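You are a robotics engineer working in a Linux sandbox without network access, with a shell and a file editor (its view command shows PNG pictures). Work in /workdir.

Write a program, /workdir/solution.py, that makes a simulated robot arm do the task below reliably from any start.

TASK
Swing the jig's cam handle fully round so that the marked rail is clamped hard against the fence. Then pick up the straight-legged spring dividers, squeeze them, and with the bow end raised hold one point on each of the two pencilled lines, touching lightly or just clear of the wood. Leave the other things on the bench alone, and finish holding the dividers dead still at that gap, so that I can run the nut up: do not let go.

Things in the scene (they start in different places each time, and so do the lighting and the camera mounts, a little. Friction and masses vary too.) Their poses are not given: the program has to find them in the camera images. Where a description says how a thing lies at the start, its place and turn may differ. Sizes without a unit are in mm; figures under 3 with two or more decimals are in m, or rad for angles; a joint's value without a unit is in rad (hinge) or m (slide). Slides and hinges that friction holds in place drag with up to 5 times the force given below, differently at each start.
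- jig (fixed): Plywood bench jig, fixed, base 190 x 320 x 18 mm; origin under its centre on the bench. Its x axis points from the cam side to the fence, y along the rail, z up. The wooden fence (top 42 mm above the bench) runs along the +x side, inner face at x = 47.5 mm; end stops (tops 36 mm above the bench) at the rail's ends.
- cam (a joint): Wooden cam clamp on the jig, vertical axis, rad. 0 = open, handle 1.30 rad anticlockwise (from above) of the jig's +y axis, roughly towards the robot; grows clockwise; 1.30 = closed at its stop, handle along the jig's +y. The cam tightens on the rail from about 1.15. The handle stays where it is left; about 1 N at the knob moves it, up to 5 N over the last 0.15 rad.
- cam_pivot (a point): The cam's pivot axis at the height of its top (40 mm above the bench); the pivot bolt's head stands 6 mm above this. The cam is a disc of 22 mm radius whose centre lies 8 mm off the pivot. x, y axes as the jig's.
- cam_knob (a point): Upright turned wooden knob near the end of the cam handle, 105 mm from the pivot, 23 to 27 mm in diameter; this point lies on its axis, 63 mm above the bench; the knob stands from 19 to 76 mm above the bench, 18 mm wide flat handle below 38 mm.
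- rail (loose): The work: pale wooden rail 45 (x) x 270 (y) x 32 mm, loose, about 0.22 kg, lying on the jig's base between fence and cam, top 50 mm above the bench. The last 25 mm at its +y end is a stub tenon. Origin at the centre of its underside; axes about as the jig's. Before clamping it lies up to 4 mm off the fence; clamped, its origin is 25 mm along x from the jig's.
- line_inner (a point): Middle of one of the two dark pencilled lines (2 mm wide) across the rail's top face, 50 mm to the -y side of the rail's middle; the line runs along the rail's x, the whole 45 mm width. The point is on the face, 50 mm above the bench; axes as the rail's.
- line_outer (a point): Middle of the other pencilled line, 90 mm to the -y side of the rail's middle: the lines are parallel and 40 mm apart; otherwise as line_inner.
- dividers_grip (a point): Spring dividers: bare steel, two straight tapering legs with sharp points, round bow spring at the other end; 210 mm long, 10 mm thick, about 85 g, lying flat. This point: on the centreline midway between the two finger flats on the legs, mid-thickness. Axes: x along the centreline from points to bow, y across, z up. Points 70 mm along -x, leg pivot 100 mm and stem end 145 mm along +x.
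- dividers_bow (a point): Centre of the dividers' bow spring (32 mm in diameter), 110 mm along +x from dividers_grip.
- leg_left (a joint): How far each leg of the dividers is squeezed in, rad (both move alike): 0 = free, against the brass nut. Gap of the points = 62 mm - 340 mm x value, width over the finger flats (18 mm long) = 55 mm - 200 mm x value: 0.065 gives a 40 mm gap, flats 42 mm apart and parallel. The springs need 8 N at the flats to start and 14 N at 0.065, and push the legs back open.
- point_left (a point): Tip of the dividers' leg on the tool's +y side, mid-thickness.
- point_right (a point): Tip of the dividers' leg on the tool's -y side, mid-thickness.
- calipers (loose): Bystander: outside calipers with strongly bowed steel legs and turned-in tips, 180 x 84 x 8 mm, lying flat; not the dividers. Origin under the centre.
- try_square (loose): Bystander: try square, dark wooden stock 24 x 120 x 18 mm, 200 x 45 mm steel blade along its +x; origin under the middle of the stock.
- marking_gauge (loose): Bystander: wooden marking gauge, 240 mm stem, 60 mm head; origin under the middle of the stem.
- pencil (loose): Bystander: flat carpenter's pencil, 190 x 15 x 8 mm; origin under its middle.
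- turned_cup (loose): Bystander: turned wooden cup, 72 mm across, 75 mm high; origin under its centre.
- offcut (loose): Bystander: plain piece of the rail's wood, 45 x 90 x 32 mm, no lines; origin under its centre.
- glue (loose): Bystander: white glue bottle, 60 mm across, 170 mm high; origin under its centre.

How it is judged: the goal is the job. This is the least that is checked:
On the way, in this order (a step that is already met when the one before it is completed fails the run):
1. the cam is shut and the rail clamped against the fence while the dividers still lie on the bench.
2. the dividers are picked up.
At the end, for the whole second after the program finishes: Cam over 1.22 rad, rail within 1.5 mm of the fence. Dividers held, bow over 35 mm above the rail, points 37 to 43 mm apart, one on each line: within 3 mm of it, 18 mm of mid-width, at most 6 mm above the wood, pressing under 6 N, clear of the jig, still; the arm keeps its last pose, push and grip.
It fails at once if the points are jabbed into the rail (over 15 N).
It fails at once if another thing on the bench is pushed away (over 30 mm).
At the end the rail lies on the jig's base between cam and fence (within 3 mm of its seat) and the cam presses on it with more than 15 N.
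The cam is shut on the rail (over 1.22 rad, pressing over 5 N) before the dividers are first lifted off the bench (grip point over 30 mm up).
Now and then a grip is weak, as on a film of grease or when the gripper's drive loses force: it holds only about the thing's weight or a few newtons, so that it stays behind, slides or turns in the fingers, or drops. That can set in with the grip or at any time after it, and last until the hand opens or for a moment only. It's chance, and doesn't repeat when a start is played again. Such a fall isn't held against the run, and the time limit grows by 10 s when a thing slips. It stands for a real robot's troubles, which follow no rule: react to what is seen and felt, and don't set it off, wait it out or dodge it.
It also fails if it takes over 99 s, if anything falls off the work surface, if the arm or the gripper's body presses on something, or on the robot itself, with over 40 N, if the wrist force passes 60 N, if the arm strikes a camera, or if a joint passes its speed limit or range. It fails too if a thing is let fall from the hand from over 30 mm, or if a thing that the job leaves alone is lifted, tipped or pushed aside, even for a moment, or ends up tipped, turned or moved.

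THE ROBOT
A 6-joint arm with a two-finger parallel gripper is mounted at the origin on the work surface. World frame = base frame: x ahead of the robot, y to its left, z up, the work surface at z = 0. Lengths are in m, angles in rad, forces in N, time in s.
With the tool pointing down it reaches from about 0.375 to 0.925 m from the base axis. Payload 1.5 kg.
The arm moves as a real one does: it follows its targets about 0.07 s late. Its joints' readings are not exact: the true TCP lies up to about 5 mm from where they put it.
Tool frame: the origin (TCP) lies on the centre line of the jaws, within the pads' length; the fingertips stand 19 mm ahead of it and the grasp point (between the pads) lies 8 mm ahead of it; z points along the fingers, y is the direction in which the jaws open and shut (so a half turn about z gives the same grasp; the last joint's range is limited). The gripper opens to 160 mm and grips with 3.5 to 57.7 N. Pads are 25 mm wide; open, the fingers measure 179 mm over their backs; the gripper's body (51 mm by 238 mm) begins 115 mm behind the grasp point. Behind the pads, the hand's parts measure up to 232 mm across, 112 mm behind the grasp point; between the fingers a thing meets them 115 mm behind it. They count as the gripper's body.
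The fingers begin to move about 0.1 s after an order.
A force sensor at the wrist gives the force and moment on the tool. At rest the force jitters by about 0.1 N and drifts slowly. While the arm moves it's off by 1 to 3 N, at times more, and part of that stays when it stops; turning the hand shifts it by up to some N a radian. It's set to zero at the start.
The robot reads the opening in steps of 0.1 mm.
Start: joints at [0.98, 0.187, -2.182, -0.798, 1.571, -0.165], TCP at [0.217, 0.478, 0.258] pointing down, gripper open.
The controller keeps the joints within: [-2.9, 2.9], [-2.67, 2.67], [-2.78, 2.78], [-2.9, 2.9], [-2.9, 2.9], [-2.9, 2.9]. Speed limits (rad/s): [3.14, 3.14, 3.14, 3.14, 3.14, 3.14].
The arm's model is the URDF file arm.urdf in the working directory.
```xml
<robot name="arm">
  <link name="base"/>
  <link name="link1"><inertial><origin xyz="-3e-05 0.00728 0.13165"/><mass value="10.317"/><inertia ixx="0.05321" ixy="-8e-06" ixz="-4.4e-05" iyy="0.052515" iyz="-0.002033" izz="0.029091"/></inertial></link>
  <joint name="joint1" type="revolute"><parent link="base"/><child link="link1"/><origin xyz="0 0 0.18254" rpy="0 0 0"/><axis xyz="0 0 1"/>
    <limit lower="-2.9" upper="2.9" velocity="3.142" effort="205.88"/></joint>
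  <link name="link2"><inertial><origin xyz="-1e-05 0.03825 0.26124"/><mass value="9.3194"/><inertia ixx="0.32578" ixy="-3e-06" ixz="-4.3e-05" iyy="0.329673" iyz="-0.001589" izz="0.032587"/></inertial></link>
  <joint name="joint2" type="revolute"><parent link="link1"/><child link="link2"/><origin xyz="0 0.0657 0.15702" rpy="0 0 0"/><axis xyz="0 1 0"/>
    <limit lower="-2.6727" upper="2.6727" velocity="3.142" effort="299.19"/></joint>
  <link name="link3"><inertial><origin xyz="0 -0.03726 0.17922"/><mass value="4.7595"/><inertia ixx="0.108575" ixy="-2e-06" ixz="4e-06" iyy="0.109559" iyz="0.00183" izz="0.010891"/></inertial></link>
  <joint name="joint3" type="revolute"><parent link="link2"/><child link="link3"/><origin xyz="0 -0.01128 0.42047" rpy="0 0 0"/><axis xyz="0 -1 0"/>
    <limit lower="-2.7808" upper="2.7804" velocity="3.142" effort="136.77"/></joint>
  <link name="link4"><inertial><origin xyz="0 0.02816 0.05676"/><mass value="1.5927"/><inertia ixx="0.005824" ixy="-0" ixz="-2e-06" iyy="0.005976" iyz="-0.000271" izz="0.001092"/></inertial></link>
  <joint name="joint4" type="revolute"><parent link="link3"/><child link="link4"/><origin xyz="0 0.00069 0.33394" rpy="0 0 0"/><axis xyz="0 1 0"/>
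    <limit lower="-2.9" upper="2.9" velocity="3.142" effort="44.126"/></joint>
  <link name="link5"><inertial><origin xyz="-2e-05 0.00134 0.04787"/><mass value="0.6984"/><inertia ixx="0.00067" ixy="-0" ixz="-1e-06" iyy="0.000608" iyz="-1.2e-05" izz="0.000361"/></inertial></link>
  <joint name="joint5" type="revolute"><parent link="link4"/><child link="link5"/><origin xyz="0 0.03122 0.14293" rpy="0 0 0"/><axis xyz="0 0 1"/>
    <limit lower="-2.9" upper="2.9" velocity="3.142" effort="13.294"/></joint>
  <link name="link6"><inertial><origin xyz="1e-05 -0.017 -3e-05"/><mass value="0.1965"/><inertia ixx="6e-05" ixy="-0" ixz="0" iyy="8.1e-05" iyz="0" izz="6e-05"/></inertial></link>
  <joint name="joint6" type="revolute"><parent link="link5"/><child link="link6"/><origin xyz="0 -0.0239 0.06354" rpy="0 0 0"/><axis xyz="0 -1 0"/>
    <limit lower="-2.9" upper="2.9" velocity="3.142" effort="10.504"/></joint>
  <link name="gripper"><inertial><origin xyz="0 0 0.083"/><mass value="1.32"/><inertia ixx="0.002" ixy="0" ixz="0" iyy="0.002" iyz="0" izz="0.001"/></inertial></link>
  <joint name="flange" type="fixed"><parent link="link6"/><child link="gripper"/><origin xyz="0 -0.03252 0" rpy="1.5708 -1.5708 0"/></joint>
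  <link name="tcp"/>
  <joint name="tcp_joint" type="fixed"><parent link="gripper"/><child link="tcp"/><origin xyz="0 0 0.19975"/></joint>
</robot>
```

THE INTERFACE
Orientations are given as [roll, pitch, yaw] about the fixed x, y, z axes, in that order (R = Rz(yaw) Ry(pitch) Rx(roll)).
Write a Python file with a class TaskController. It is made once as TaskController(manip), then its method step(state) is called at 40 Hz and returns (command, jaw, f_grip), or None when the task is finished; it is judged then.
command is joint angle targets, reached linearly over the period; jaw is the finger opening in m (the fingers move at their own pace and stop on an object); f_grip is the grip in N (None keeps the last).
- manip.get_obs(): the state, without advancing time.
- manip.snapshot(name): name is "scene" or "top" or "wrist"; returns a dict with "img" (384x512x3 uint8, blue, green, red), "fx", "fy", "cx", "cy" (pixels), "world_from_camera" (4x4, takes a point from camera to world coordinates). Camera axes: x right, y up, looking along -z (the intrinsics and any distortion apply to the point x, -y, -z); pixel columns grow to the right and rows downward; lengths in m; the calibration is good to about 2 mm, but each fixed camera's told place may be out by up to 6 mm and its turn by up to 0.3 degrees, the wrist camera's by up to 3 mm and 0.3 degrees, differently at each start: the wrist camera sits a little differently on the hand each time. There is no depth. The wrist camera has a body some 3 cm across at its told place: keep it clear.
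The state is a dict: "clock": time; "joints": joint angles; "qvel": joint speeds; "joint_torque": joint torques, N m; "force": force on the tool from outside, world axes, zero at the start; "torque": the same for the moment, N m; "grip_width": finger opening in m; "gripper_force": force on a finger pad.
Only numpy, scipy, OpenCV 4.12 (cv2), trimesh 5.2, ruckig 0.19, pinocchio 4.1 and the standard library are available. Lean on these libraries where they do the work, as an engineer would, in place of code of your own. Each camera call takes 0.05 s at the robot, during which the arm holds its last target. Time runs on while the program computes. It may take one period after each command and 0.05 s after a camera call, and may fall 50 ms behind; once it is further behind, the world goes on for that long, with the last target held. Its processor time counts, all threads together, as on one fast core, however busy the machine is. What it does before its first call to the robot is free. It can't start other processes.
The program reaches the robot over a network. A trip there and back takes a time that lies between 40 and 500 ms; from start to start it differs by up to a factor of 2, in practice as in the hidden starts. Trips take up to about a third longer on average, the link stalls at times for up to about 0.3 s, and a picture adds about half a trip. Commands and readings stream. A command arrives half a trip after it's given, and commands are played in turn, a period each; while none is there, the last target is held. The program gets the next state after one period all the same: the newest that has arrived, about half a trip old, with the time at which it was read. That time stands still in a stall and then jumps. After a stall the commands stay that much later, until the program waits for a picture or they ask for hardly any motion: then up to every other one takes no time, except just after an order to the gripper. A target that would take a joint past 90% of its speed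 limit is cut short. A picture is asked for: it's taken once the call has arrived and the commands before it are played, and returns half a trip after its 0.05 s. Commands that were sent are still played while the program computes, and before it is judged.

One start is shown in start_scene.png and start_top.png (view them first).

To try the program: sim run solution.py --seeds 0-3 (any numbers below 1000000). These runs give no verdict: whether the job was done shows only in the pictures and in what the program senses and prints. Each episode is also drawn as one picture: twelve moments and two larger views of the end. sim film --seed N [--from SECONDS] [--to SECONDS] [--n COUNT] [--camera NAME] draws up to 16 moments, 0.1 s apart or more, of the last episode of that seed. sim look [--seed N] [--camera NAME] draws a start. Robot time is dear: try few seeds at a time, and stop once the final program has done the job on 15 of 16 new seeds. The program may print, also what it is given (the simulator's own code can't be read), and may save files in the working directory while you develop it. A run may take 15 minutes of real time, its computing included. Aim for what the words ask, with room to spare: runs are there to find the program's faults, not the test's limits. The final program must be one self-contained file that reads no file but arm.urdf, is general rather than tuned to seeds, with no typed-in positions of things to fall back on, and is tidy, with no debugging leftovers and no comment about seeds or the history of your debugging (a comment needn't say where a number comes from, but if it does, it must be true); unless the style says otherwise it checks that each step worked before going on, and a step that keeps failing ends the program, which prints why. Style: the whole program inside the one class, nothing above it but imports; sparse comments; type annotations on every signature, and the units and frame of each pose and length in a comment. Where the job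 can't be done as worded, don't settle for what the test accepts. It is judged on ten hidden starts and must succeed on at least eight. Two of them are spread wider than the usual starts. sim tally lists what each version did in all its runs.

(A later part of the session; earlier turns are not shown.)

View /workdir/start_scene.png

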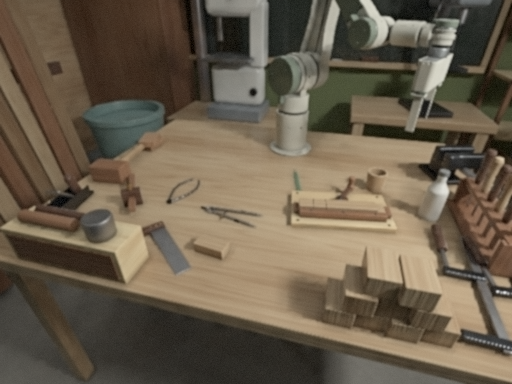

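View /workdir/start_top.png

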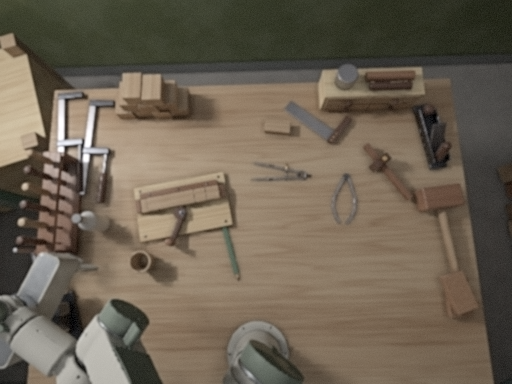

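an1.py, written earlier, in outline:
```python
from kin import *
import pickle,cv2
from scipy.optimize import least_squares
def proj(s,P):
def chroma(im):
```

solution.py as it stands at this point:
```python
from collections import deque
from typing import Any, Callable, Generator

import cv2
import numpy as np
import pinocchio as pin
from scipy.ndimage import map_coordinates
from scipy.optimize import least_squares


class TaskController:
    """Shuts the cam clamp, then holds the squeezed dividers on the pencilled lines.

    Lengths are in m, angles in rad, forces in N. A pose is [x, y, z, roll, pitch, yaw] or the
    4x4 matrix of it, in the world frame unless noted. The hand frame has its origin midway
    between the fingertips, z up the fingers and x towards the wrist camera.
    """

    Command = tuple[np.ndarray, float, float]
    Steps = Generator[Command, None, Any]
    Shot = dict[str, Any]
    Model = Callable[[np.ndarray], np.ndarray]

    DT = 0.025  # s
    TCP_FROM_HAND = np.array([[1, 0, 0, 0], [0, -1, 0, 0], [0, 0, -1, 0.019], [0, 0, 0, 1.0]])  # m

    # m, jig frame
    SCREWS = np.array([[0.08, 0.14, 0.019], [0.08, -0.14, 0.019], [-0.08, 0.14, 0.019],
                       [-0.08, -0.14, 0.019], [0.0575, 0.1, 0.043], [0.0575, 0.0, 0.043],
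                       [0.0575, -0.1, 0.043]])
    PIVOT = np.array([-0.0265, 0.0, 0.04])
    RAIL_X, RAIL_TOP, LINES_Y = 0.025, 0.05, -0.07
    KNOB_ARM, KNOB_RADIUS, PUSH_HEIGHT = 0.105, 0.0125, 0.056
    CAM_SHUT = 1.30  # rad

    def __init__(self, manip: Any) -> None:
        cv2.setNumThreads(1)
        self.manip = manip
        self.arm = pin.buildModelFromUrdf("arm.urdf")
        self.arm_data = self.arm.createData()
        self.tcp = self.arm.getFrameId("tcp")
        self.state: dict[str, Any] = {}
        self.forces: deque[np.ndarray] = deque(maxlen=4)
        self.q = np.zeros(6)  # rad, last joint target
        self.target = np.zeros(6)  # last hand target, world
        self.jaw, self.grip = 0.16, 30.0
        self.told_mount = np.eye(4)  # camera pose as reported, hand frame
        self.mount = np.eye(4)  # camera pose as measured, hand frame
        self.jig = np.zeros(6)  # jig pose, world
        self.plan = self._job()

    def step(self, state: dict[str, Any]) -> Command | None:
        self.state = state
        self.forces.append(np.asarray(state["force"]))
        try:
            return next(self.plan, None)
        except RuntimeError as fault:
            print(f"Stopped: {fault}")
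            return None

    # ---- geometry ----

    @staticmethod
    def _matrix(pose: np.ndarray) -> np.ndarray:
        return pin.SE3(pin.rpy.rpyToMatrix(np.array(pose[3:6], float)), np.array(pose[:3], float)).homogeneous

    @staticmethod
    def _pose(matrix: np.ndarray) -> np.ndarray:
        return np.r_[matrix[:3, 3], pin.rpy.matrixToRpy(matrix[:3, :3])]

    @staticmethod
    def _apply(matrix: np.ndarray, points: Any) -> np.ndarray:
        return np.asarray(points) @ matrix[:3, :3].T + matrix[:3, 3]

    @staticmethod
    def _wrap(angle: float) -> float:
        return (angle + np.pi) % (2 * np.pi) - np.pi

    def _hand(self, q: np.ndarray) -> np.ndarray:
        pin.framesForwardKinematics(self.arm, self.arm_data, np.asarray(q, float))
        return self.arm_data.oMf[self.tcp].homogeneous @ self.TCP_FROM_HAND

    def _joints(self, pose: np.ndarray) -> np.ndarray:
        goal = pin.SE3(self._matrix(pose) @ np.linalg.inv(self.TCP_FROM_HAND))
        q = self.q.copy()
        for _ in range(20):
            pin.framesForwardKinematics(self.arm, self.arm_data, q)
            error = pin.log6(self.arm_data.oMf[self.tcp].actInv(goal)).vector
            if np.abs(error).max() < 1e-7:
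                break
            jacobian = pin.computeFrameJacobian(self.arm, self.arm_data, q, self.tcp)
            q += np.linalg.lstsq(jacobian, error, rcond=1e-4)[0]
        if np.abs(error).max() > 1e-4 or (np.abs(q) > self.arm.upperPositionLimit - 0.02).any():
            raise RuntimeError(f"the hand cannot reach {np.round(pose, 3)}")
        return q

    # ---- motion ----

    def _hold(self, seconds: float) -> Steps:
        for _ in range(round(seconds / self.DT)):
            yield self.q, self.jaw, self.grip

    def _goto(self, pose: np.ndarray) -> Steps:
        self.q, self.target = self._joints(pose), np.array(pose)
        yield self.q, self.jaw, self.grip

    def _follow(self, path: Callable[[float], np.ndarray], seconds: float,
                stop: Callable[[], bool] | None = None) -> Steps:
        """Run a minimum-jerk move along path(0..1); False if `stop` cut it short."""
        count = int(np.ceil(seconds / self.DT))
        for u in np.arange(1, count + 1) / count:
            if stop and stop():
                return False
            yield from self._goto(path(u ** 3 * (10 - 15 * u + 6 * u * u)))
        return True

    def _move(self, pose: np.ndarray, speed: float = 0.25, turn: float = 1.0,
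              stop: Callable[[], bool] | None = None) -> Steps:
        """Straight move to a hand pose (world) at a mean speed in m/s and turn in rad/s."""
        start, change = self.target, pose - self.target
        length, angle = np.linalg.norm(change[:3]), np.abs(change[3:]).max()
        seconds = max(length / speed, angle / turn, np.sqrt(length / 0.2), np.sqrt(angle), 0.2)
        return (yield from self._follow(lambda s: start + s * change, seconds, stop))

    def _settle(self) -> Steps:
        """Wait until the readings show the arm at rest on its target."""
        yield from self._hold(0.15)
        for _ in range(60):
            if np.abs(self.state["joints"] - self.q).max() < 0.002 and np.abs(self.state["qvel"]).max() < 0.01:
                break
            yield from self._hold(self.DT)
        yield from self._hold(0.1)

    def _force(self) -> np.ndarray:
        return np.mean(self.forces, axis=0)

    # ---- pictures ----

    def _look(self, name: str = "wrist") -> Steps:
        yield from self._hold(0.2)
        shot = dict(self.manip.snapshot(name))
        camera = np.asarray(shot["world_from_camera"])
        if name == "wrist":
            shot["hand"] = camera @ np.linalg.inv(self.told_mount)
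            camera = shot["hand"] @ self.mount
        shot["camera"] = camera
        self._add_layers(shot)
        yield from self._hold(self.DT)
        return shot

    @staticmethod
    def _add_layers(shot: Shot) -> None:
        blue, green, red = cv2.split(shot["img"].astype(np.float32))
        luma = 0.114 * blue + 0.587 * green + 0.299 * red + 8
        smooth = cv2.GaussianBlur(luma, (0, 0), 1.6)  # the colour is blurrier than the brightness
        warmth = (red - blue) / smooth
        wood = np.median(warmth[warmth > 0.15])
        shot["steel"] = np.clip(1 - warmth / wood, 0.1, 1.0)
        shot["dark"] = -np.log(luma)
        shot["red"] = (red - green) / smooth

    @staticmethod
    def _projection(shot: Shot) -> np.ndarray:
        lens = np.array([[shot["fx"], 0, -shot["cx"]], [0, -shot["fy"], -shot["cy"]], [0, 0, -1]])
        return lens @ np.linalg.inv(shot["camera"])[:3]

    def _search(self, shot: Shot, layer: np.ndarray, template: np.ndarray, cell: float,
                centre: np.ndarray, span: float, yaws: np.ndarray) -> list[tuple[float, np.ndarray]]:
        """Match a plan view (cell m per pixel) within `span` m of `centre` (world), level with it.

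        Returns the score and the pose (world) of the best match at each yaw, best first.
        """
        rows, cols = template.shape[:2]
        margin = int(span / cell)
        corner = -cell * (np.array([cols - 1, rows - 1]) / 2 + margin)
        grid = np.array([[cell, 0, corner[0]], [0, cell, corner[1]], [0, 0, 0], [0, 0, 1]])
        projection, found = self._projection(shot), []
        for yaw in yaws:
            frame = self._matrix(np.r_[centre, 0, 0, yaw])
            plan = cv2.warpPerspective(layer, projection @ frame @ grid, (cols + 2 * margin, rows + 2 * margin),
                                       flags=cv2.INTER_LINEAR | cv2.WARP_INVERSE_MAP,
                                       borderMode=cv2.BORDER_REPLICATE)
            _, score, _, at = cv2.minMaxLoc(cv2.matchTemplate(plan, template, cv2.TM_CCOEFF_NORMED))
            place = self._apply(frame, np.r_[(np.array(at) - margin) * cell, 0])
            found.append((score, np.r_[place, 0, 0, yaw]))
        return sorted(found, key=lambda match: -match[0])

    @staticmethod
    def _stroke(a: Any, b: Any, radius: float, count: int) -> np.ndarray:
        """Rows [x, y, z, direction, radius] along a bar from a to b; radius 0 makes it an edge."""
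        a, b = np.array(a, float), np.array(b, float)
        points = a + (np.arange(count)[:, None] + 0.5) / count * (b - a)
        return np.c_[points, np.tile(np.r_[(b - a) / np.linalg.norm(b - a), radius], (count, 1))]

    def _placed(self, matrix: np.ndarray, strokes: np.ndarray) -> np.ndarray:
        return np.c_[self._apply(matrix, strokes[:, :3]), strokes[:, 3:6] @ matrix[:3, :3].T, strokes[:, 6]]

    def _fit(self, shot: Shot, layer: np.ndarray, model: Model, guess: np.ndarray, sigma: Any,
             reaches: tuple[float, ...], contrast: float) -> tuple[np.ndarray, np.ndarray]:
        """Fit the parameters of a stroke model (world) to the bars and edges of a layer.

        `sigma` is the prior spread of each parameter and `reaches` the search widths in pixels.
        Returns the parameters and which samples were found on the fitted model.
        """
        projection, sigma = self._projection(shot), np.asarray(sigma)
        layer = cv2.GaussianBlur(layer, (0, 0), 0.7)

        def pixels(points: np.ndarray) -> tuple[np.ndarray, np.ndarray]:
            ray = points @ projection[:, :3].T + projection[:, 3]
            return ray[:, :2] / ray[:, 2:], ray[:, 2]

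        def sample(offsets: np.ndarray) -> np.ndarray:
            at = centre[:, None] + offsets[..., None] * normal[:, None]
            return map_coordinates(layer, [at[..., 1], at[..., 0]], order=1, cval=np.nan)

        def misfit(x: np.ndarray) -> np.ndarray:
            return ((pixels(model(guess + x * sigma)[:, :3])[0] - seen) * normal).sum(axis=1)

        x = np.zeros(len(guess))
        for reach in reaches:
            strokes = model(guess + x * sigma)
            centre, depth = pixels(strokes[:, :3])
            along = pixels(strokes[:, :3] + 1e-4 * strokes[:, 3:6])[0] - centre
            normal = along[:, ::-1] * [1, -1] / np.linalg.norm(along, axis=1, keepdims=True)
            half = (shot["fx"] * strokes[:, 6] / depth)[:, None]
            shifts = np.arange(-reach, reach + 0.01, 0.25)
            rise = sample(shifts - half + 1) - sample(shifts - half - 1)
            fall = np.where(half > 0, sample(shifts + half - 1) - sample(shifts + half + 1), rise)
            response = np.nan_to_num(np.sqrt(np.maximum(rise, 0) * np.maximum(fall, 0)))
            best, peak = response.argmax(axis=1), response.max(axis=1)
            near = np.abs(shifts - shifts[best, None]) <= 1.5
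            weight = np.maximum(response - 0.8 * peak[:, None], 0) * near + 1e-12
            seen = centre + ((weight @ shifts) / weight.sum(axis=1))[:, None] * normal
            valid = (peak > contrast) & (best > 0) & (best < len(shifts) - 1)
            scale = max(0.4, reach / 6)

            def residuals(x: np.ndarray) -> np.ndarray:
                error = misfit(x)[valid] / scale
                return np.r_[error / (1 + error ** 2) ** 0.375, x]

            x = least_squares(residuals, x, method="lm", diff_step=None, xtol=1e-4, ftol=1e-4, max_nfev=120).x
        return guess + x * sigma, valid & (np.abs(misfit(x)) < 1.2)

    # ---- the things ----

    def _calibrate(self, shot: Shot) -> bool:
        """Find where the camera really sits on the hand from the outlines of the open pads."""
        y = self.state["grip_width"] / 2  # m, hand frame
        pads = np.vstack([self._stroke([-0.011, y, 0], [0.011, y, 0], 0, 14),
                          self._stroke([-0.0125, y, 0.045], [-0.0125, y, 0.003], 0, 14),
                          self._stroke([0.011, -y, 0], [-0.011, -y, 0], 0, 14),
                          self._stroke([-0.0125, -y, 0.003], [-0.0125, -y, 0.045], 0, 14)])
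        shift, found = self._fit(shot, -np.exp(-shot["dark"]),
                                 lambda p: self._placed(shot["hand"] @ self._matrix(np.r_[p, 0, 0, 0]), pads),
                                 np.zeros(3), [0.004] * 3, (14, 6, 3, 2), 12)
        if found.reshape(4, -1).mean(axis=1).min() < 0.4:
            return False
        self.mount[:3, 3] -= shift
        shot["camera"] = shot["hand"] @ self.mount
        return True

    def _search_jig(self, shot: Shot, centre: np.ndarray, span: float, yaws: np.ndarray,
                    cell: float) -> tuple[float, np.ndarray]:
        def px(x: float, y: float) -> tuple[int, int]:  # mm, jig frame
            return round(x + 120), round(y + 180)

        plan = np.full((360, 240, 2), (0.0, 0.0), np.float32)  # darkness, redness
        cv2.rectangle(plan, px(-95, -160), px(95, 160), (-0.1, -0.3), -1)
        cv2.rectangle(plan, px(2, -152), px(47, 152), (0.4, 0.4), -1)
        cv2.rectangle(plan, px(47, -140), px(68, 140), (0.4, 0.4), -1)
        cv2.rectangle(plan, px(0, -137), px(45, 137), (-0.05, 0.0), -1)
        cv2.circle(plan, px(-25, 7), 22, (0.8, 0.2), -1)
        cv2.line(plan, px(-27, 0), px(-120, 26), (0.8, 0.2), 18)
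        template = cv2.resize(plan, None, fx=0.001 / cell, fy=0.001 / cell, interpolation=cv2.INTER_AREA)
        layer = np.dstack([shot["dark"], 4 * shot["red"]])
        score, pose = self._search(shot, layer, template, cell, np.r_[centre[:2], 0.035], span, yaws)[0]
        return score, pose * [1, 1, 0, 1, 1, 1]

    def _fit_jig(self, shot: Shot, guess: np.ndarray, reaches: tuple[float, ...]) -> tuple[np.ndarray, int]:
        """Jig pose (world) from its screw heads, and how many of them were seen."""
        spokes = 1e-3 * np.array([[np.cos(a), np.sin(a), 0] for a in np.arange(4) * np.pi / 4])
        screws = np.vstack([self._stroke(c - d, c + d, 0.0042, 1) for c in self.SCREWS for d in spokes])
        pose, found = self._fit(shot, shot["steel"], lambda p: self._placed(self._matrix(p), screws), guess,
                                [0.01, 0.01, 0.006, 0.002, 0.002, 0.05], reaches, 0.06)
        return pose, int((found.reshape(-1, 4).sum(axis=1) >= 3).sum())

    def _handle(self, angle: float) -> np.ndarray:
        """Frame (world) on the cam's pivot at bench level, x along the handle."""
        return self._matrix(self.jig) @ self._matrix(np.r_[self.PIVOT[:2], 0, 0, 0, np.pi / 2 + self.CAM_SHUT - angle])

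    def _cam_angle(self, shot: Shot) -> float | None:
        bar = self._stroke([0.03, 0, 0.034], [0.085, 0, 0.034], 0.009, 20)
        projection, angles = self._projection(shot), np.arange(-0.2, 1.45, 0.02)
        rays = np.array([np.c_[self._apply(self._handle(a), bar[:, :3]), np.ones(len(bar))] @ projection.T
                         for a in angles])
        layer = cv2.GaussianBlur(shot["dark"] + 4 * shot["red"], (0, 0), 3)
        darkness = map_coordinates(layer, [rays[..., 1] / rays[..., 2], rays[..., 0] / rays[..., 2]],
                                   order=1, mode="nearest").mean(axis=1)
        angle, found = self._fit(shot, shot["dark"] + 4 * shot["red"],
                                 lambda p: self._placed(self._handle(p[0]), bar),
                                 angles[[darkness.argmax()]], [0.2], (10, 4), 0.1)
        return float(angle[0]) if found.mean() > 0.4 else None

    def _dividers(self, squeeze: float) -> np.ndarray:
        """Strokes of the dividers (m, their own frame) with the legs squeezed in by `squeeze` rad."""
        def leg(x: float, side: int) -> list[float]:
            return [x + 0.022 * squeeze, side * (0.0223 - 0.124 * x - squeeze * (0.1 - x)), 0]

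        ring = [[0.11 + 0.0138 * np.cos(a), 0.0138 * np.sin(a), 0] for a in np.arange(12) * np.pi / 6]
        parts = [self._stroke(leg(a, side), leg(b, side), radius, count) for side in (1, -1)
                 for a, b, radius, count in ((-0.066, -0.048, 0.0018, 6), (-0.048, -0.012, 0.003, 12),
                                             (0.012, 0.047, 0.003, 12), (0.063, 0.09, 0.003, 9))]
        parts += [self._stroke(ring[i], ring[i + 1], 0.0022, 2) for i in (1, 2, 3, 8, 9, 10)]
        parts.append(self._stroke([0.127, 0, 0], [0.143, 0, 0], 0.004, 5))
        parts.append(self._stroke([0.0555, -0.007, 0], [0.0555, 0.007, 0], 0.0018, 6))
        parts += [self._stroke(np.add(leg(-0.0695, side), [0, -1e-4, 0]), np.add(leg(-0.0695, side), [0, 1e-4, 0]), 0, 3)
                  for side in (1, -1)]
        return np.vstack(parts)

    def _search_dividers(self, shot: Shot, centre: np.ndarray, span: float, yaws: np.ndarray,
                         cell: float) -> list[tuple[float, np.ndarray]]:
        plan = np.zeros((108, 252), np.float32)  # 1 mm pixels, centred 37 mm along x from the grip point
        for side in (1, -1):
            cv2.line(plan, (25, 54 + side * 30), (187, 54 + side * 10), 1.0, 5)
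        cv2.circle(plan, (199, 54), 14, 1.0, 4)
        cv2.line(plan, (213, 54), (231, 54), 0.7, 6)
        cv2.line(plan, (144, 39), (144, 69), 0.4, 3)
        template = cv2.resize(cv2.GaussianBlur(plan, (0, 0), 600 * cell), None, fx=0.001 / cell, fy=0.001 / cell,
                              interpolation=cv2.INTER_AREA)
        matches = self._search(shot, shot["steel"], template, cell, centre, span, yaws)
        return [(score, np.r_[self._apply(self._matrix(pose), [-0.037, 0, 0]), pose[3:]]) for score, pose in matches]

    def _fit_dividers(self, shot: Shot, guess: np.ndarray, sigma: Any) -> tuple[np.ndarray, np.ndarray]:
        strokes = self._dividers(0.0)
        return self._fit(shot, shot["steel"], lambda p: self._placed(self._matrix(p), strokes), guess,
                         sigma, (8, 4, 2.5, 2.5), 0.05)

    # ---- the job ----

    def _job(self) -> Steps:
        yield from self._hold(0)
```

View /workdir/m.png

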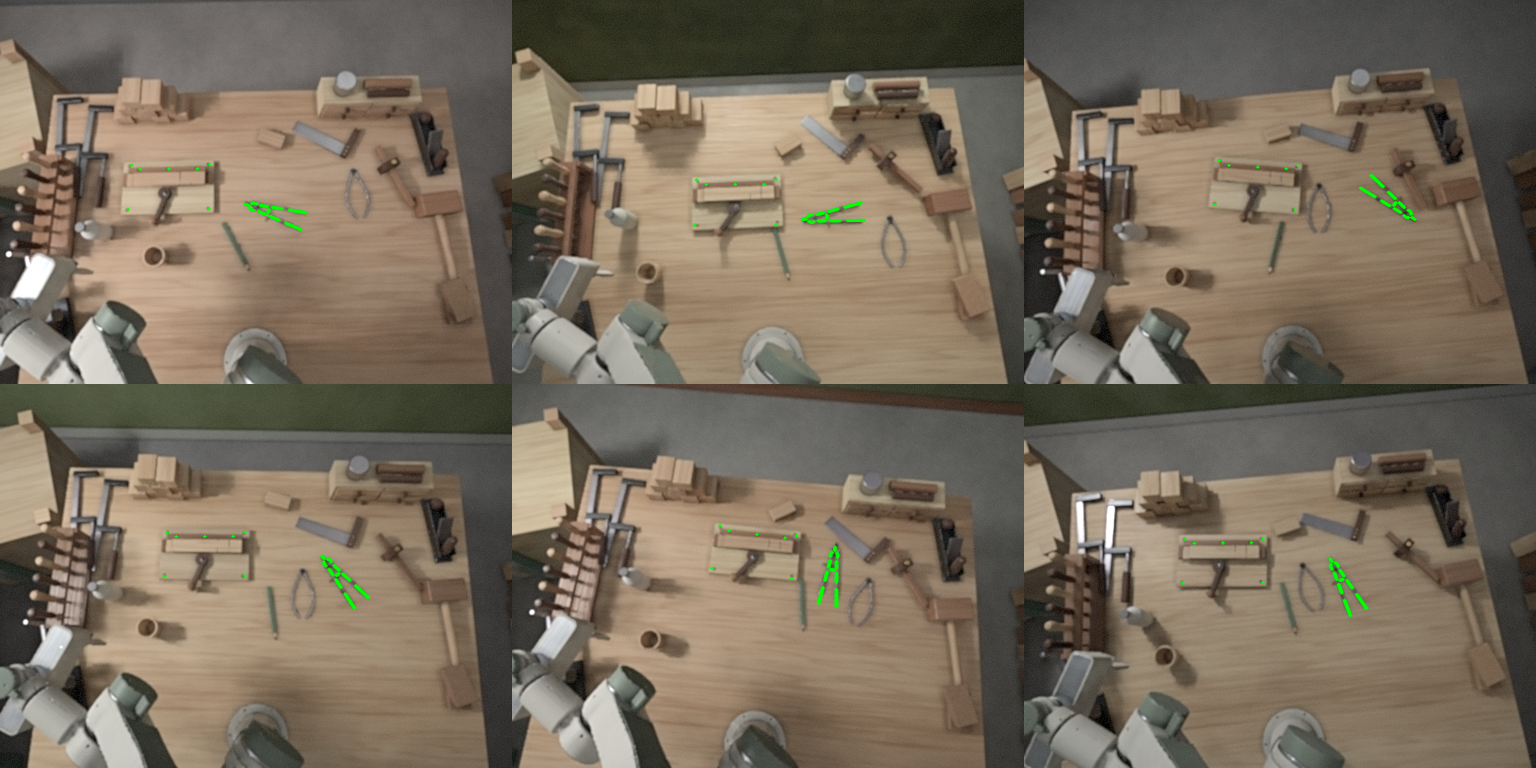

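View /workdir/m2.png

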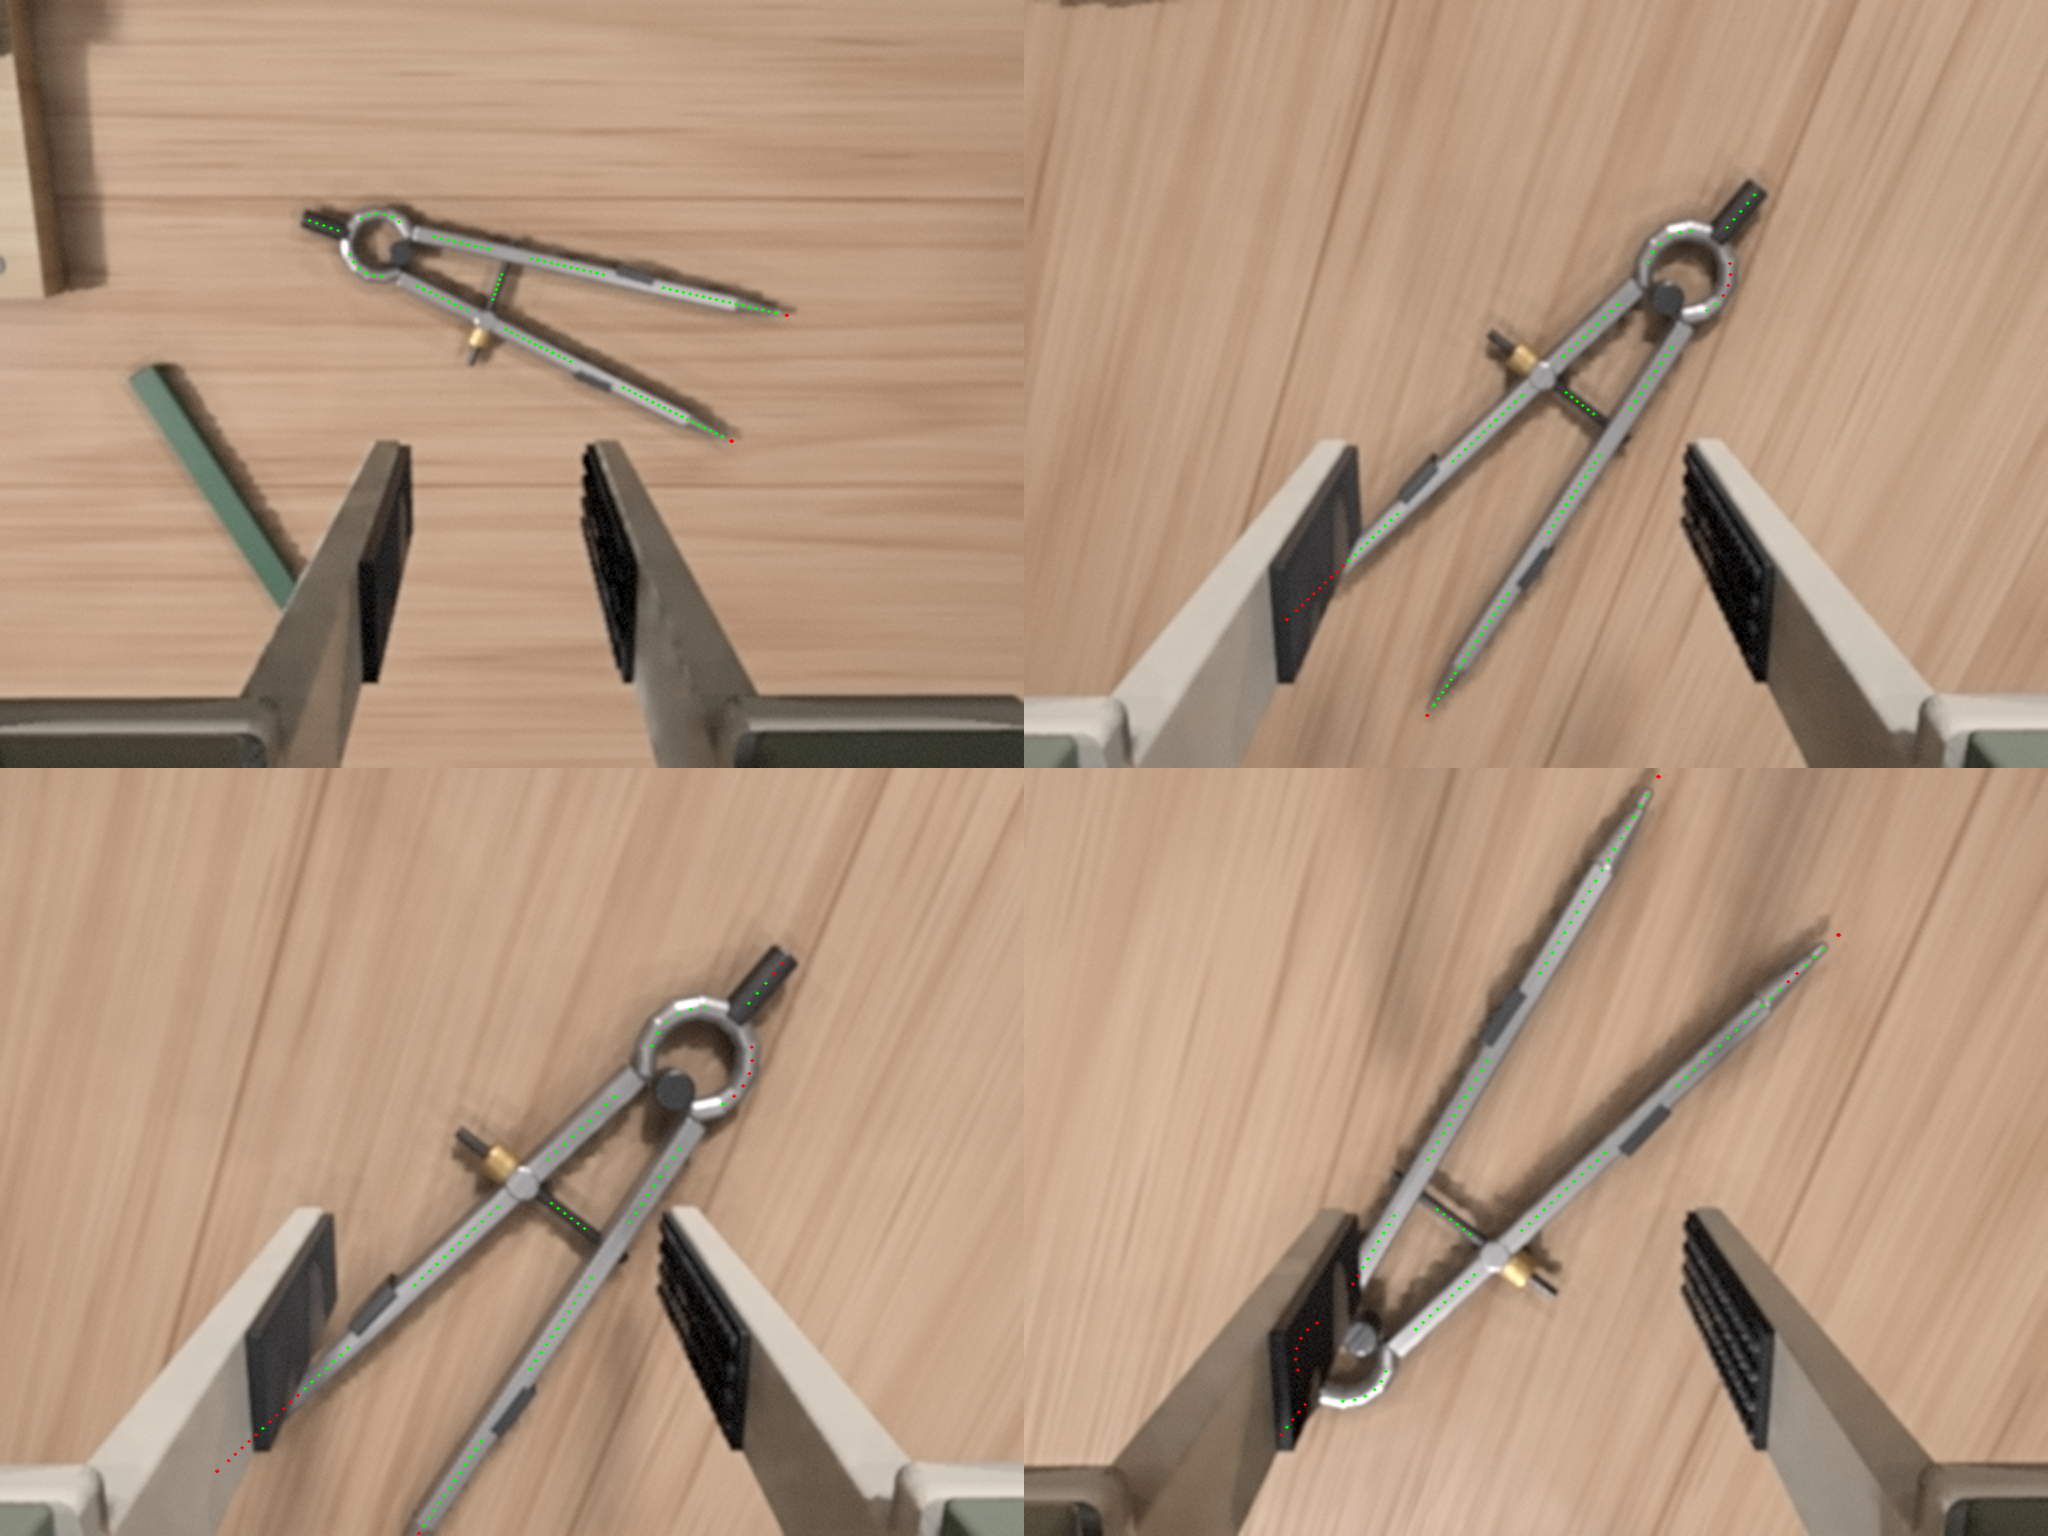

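```bash
cd /workdir; cat > an3.py <<'E'
from an1 import *
from scipy.ndimage import gaussian_filter1d
np.set_printoptions(precision=2,suppress=True,linewidth=160)
def edge(im,c0,c1,r,sgn,step=20,ch=None):
    f=im.astype(float); g=f.mean(2) if ch is None else f[...,1]-f[...,2]
    out=[]
    for c in range(c0,c1,step):
        p=g[max(r-6,0):r+7,c-4:c+5].mean(1); d=sgn*np.diff(p); k=d.argmax(); w=np.clip(d-.4*d[k],0,None)*(abs(np.arange(len(d))-k)<3)
        out.append((c,max(r-6,0)+.5+(w*np.arange(len(d))).sum()/w.sum()))
    a=np.array(out); co=np.polyfit(a[:,0]-248,a[:,1],2); print(r,co*[1e6,1,1],'k1',co[0]*418.7**2/(co[2]-188.7),a[:,1]-np.polyval(np.polyfit(a[:,0],a[:,1],1),a[:,0]))
edge(o[0]['img'],115,400,27,1)
edge(o[0]['img'],115,380,78,1)
edge(o[1]['img'],60,440,77,1)
edge(o[1]['img'],60,440,41,-1)
edge(o[1]['img'],30,470,3,1)
edge(o[2]['img'],10,350,91,1)
edge(o[2]['img'],10,350,46,-1)
E
python an3.py
```

```text
27 [ 5.02 -0.   26.56] k1 -0.005431500650258994 [ 0.02  0.03  0.01  0.02  0.05  0.06 -0.11 -0.06 -0.12 -0.06  0.05 -0.05  0.05  0.08  0.03]
78 [-4.76 -0.   78.82] k1 0.007597284060356049 [-0.08  0.09 -0.02 -0.04 -0.03 -0.02 -0.01  0.02  0.02  0.15  0.07  0.   -0.08 -0.08]
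77 [ 5.63 -0.   76.34] k1 -0.00878934401223362 [ 0.14  0.21  0.02 -0.15 -0.04 -0.01 -0.01 -0.08 -0.15 -0.06 -0.1  -0.05  0.    0.08  0.04  0.05  0.    0.03  0.08]
41 [46.71 -0.   35.59] k1 -0.05348660790718042 [ 4.05 -0.73 -0.84 -0.79 -0.8  -0.62 -0.6  -0.52 -0.38 -0.3   0.18  0.16 -0.03  0.02  0.01  0.05  0.35  0.33  0.48]
3 [14.62 -0.    2.04] k1 -0.013734186308423059 [ 0.94  0.03  0.04 -0.   -0.09 -0.06 -0.17 -0.22 -0.25 -0.19 -0.19 -0.23 -0.22 -0.23 -0.14  0.02  0.07  0.02  0.16  0.3   0.28  0.14]
91 [ 1.08 -0.   91.44] k1 -0.0019404410513964535 [ 0.26 -0.07 -0.17 -0.16  0.    0.06  0.05  0.01 -0.03  0.09  0.01 -0.05 -0.06  0.02  0.12 -0.04 -0.03]
46 [-13.26  -0.    40.76] k1 0.01571762384394736 [-0.28 -0.18 -0.13 -0.08 -0.13  0.34  0.51  0.54  0.23 -0.09 -0.28 -0.24 -0.13  0.01  0.05 -0.09 -0.05]
```

```bash
cd /workdir; python - <<'E'
s=open('solution.py').read()
s=s.replace("np.add(leg(-0.0695, side), [0, -1e-4, 0]), np.add(leg(-0.0695, side), [0, 1e-4, 0])","np.add(leg(-0.0695, side), [0, 1e-4, 0]), np.add(leg(-0.0695, side), [0, -1e-4, 0])").replace("0.0555","0.0547")
open('solution.py','w').write(s)
E
cat > exp_tail.py <<'E'

Base=TaskController
import pickle,time
class TaskController(Base):
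    def __init__(s,m):
        super().__init__(m); s.log=[]; s.shots=[]; s.tag=''
        np.set_printoptions(precision=4,suppress=True,linewidth=150)
    def step(s,st):
        try: r=super().step(st)
        except Exception:
            import traceback; print(traceback.format_exc()); r=None
        s.log.append(dict(st,tag=s.tag,target=s.target.copy(),jaw=s.jaw))
        if r is None: pickle.dump(dict(log=s.log,shots=s.shots,told=s.told_mount,mount=s.mount),open(f'data/exp_{time.time_ns()}.pkl','wb'))
        return r
    def _look(s,name='wrist'):
        sh=yield from super()._look(name)
        s.shots.append(dict({k:v for k,v in sh.items() if k not in('steel','dark','red')},tag=s.tag,st=s.state,jig=s.jig.copy())); return sh
    def _job(s):
        s.q=np.array(s.state['joints']); s.target=s._pose(s._hand(s.q))
        w=s.manip.snapshot('wrist'); s.told_mount=np.linalg.inv(s._hand(s.q))@w['world_from_camera']; s.mount=s.told_mount.copy()
        top=yield from s._look('top')
        _,jig=s._search_jig(top,np.array([.55,0.1]),.45,np.arange(-1,1.01,.07),.004)
        _,div=s._search_dividers(top,np.array([.55,-.05,.005]),.45,np.arange(0,6.28,.07),.003)[0]
        yield from s._move(np.r_[s._apply(s._matrix(jig),[-.03,0,.22]),0,0,jig[5]])
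        s.tag='jig'; sh=yield from s._look(); print(s._calibrate(sh),(s.mount-s.told_mount)[:3,3])
        _,p=s._search_jig(sh,jig,.04,jig[5]+np.arange(-.12,.12,.02),.002)
        s.jig,n=s._fit_jig(sh,p,(8,4,3)); a0=s._cam_angle(sh); print(s.jig,n,a0)
        s.jaw=.05; s.grip=12
        def push(a):
            return s._pose(s._handle(a)@s._matrix([.105,-(.025-.0125),s.PUSH_HEIGHT+.002,0,0,np.pi]))
        yield from s._move(push(a0-.115)+[0,0,.04,0,0,0]); s.tag='knob'; yield from s._look()
        yield from s._move(push(a0-.115),.06)
        s.tag='swing'; f0=s._force()
        yield from s._follow(lambda u:push(a0-.115+u*(1.12-a0+.115)),2.5)
        s.tag='creep'
        for a in np.arange(1.12,1.40,.03/40):
            yield from s._goto(push(a))
            if np.linalg.norm(s._force()-f0)>28: break
        print('stop',a); s.tag='pressed'; yield from s._hold(.5); yield from s._look()
        s.tag='back'; yield from s._move(push(1.3-.06)); yield from s._move(s.target+[0,0,.05,0,0,0])
        s.jaw=.16; s.grip=30
        yield from s._move(np.r_[s._apply(s._matrix(jig),[-.03,0,.16]),0,0,jig[5]])
        s.tag='jig2'; sh=yield from s._look(); print(s._fit_jig(sh,s.jig,(8,4,3)),s._cam_angle(sh))
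        B=MODE=='B'
        def over(d,h,x=0): return s._pose(s._matrix(d)@s._matrix([x,0,h,0,0,0 if B else np.pi]))
        yield from s._move(over(div,.12,.02 if B else .06))
        s.tag='div'; sh=yield from s._look()
        _,p=s._search_dividers(sh,div[:3],.07,div[5]+np.arange(-.16,.16,.02),.0015)[0]
        div,f=s._fit_dividers(sh,p,[.01,.01,.006,.003,.003,.05]); print(div,f.mean())
        s.jaw=.07
        yield from s._move(over(div,.02)); s.tag='div2'; sh=yield from s._look()
        div,f=s._fit_dividers(sh,div,[.003,.003,.003,.003,.003,.02]); print(div,f.mean())
        yield from s._move(over(div,.002)); yield from s._settle(); f0=s._force(); s.tag='touch'
        for h in np.arange(.002,-.014,-.002/40):
            yield from s._goto(over(div,h))
            if s._force()[2]-f0[2]>4: break
        print('touch',h); yield from s._hold(.3); s.tag='up'
        yield from s._move(over(div,h+.003)); s.tag='pre'; yield from s._look()
        s.tag='close'; s.jaw=.042; s.grip=40; yield from s._hold(1.2); yield from s._look(); print(s.state['grip_width'],s.state['gripper_force'])
        held=np.linalg.inv(s._matrix(s.target))@s._matrix(div)
        s.tag='lift'; yield from s._move(s.target+[0,0,.03,0,0,0],.05); yield from s._look()
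        yield from s._move(s.target+[0,0,.09,0,0,0])
        def place(h):
            return s._pose(s._matrix(s.jig)@s._matrix([.025,-.07,.05+h,0,-.43,0 if B else np.pi])@s._matrix([.07,0,0,0,0,0])@np.linalg.inv(held))
        s.tag='carry'; yield from s._move(place(.05),.2,.7); yield from s._look()
        s.tag='hover'; yield from s._move(place(.025)); sh=yield from s._look(); print(s._fit_jig(sh,s.jig,(8,4,3)))
        yield from s._move(place(.007)); yield from s._look(); yield from s._settle(); f0=s._force(); s.tag='tips'
        for h in np.arange(.007,-.008,-.001):
            yield from s._move(place(h)); yield from s._look(); print(round(h,4),s._force()-f0,s.state['torque'])
            if s._force()[2]-f0[2]>4: break
        s.tag='end'; yield from s._move(place(h+.004)); yield from s._look()
E
(cat solution.py; echo "MODE='A'"; cat exp_tail.py) > expA.py; sim run expA.py --seeds 0
```

```text
seed 0: ran (52.9 s, 0.29 s of it while the program computed)
  peaks (forces smoothed over 0.04 s; joint_speed as a share of its limit): {'wrist_N': 31.36, 'joint_speed': 0.65}
  printed:
    True [ 0.0003  0.0007 -0.0036]
    [ 0.5776  0.2968 -0.0002  0.0007 -0.0004  0.0025] 5 0.060488435737277066
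    stop 1.3645000000000094
    (array([ 0.5777,  0.2964, -0.0004,  0.0015, -0.0007,  0.0024]), 3) 1.2982914242851735
    [ 0.4714 -0.1107  0.0061 -0.0002  0.0015  1.2294] 0.9532710280373832
    [ 0.4701 -0.112   0.0081 -0.0002  0.0005  1.2299] 0.7757009345794392
    touch -0.007899999999999983
    0.042328 13.393868207931519
    (array([ 0.5762,  0.2961,  0.0003,  0.0007, -0.0004, -0.0008]), 1)
    0.007 [ 0.1342 -0.0149  0.245 ] [-0.0023 -0.6825 -0.0009]
    0.006 [0.0386 0.001  0.1464] [ 0.0007 -0.6661 -0.0006]
    0.005 [ 0.3483 -0.0673 -0.016 ] [-0.0003 -0.6816  0.0012]
    0.004 [ 0.353  -0.2799  0.0009] [-0.0088 -0.6762 -0.0058]
    0.003 [ 0.2982 -0.1122  0.9512] [-0.0201 -0.5925 -0.0042]
    0.002 [ 0.0779 -0.1853  1.5047] [-0.0103 -0.6207 -0.0055]
    0.001 [-0.3352 -0.1115  1.3824] [-0.0071 -0.6443  0.0036]
    0.0 [-0.2115 -0.4913  1.4   ] [-0.0151 -0.5774  0.006 ]
    -0.001 [ 0.0648 -0.2968  1.6079] [ 0.008  -0.6651 -0.0039]
    -0.002 [ 0.2103 -0.329   1.7016] [-0.012  -0.5899 -0.0005]
    -0.003 [ 0.0916 -0.1298  1.6441] [ 0.0118 -0.6832 -0.0039]
    -0.004 [ 0.0418 -0.2739  1.3911] [-0.0141 -0.6117  0.005 ]
    -0.005 [-0.0919 -0.0691  1.4158] [ 0.0115 -0.6444  0.0021]
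    -0.006 [-0.0434 -0.1545  1.6316] [-0.0192 -0.6105  0.009 ]
    -0.007 [ 0.2468 -0.1886  1.3802] [ 0.0088 -0.6684  0.0003]
seed 0 drawn, picture: /workdir/pics/film_4_0.png
1 run
```

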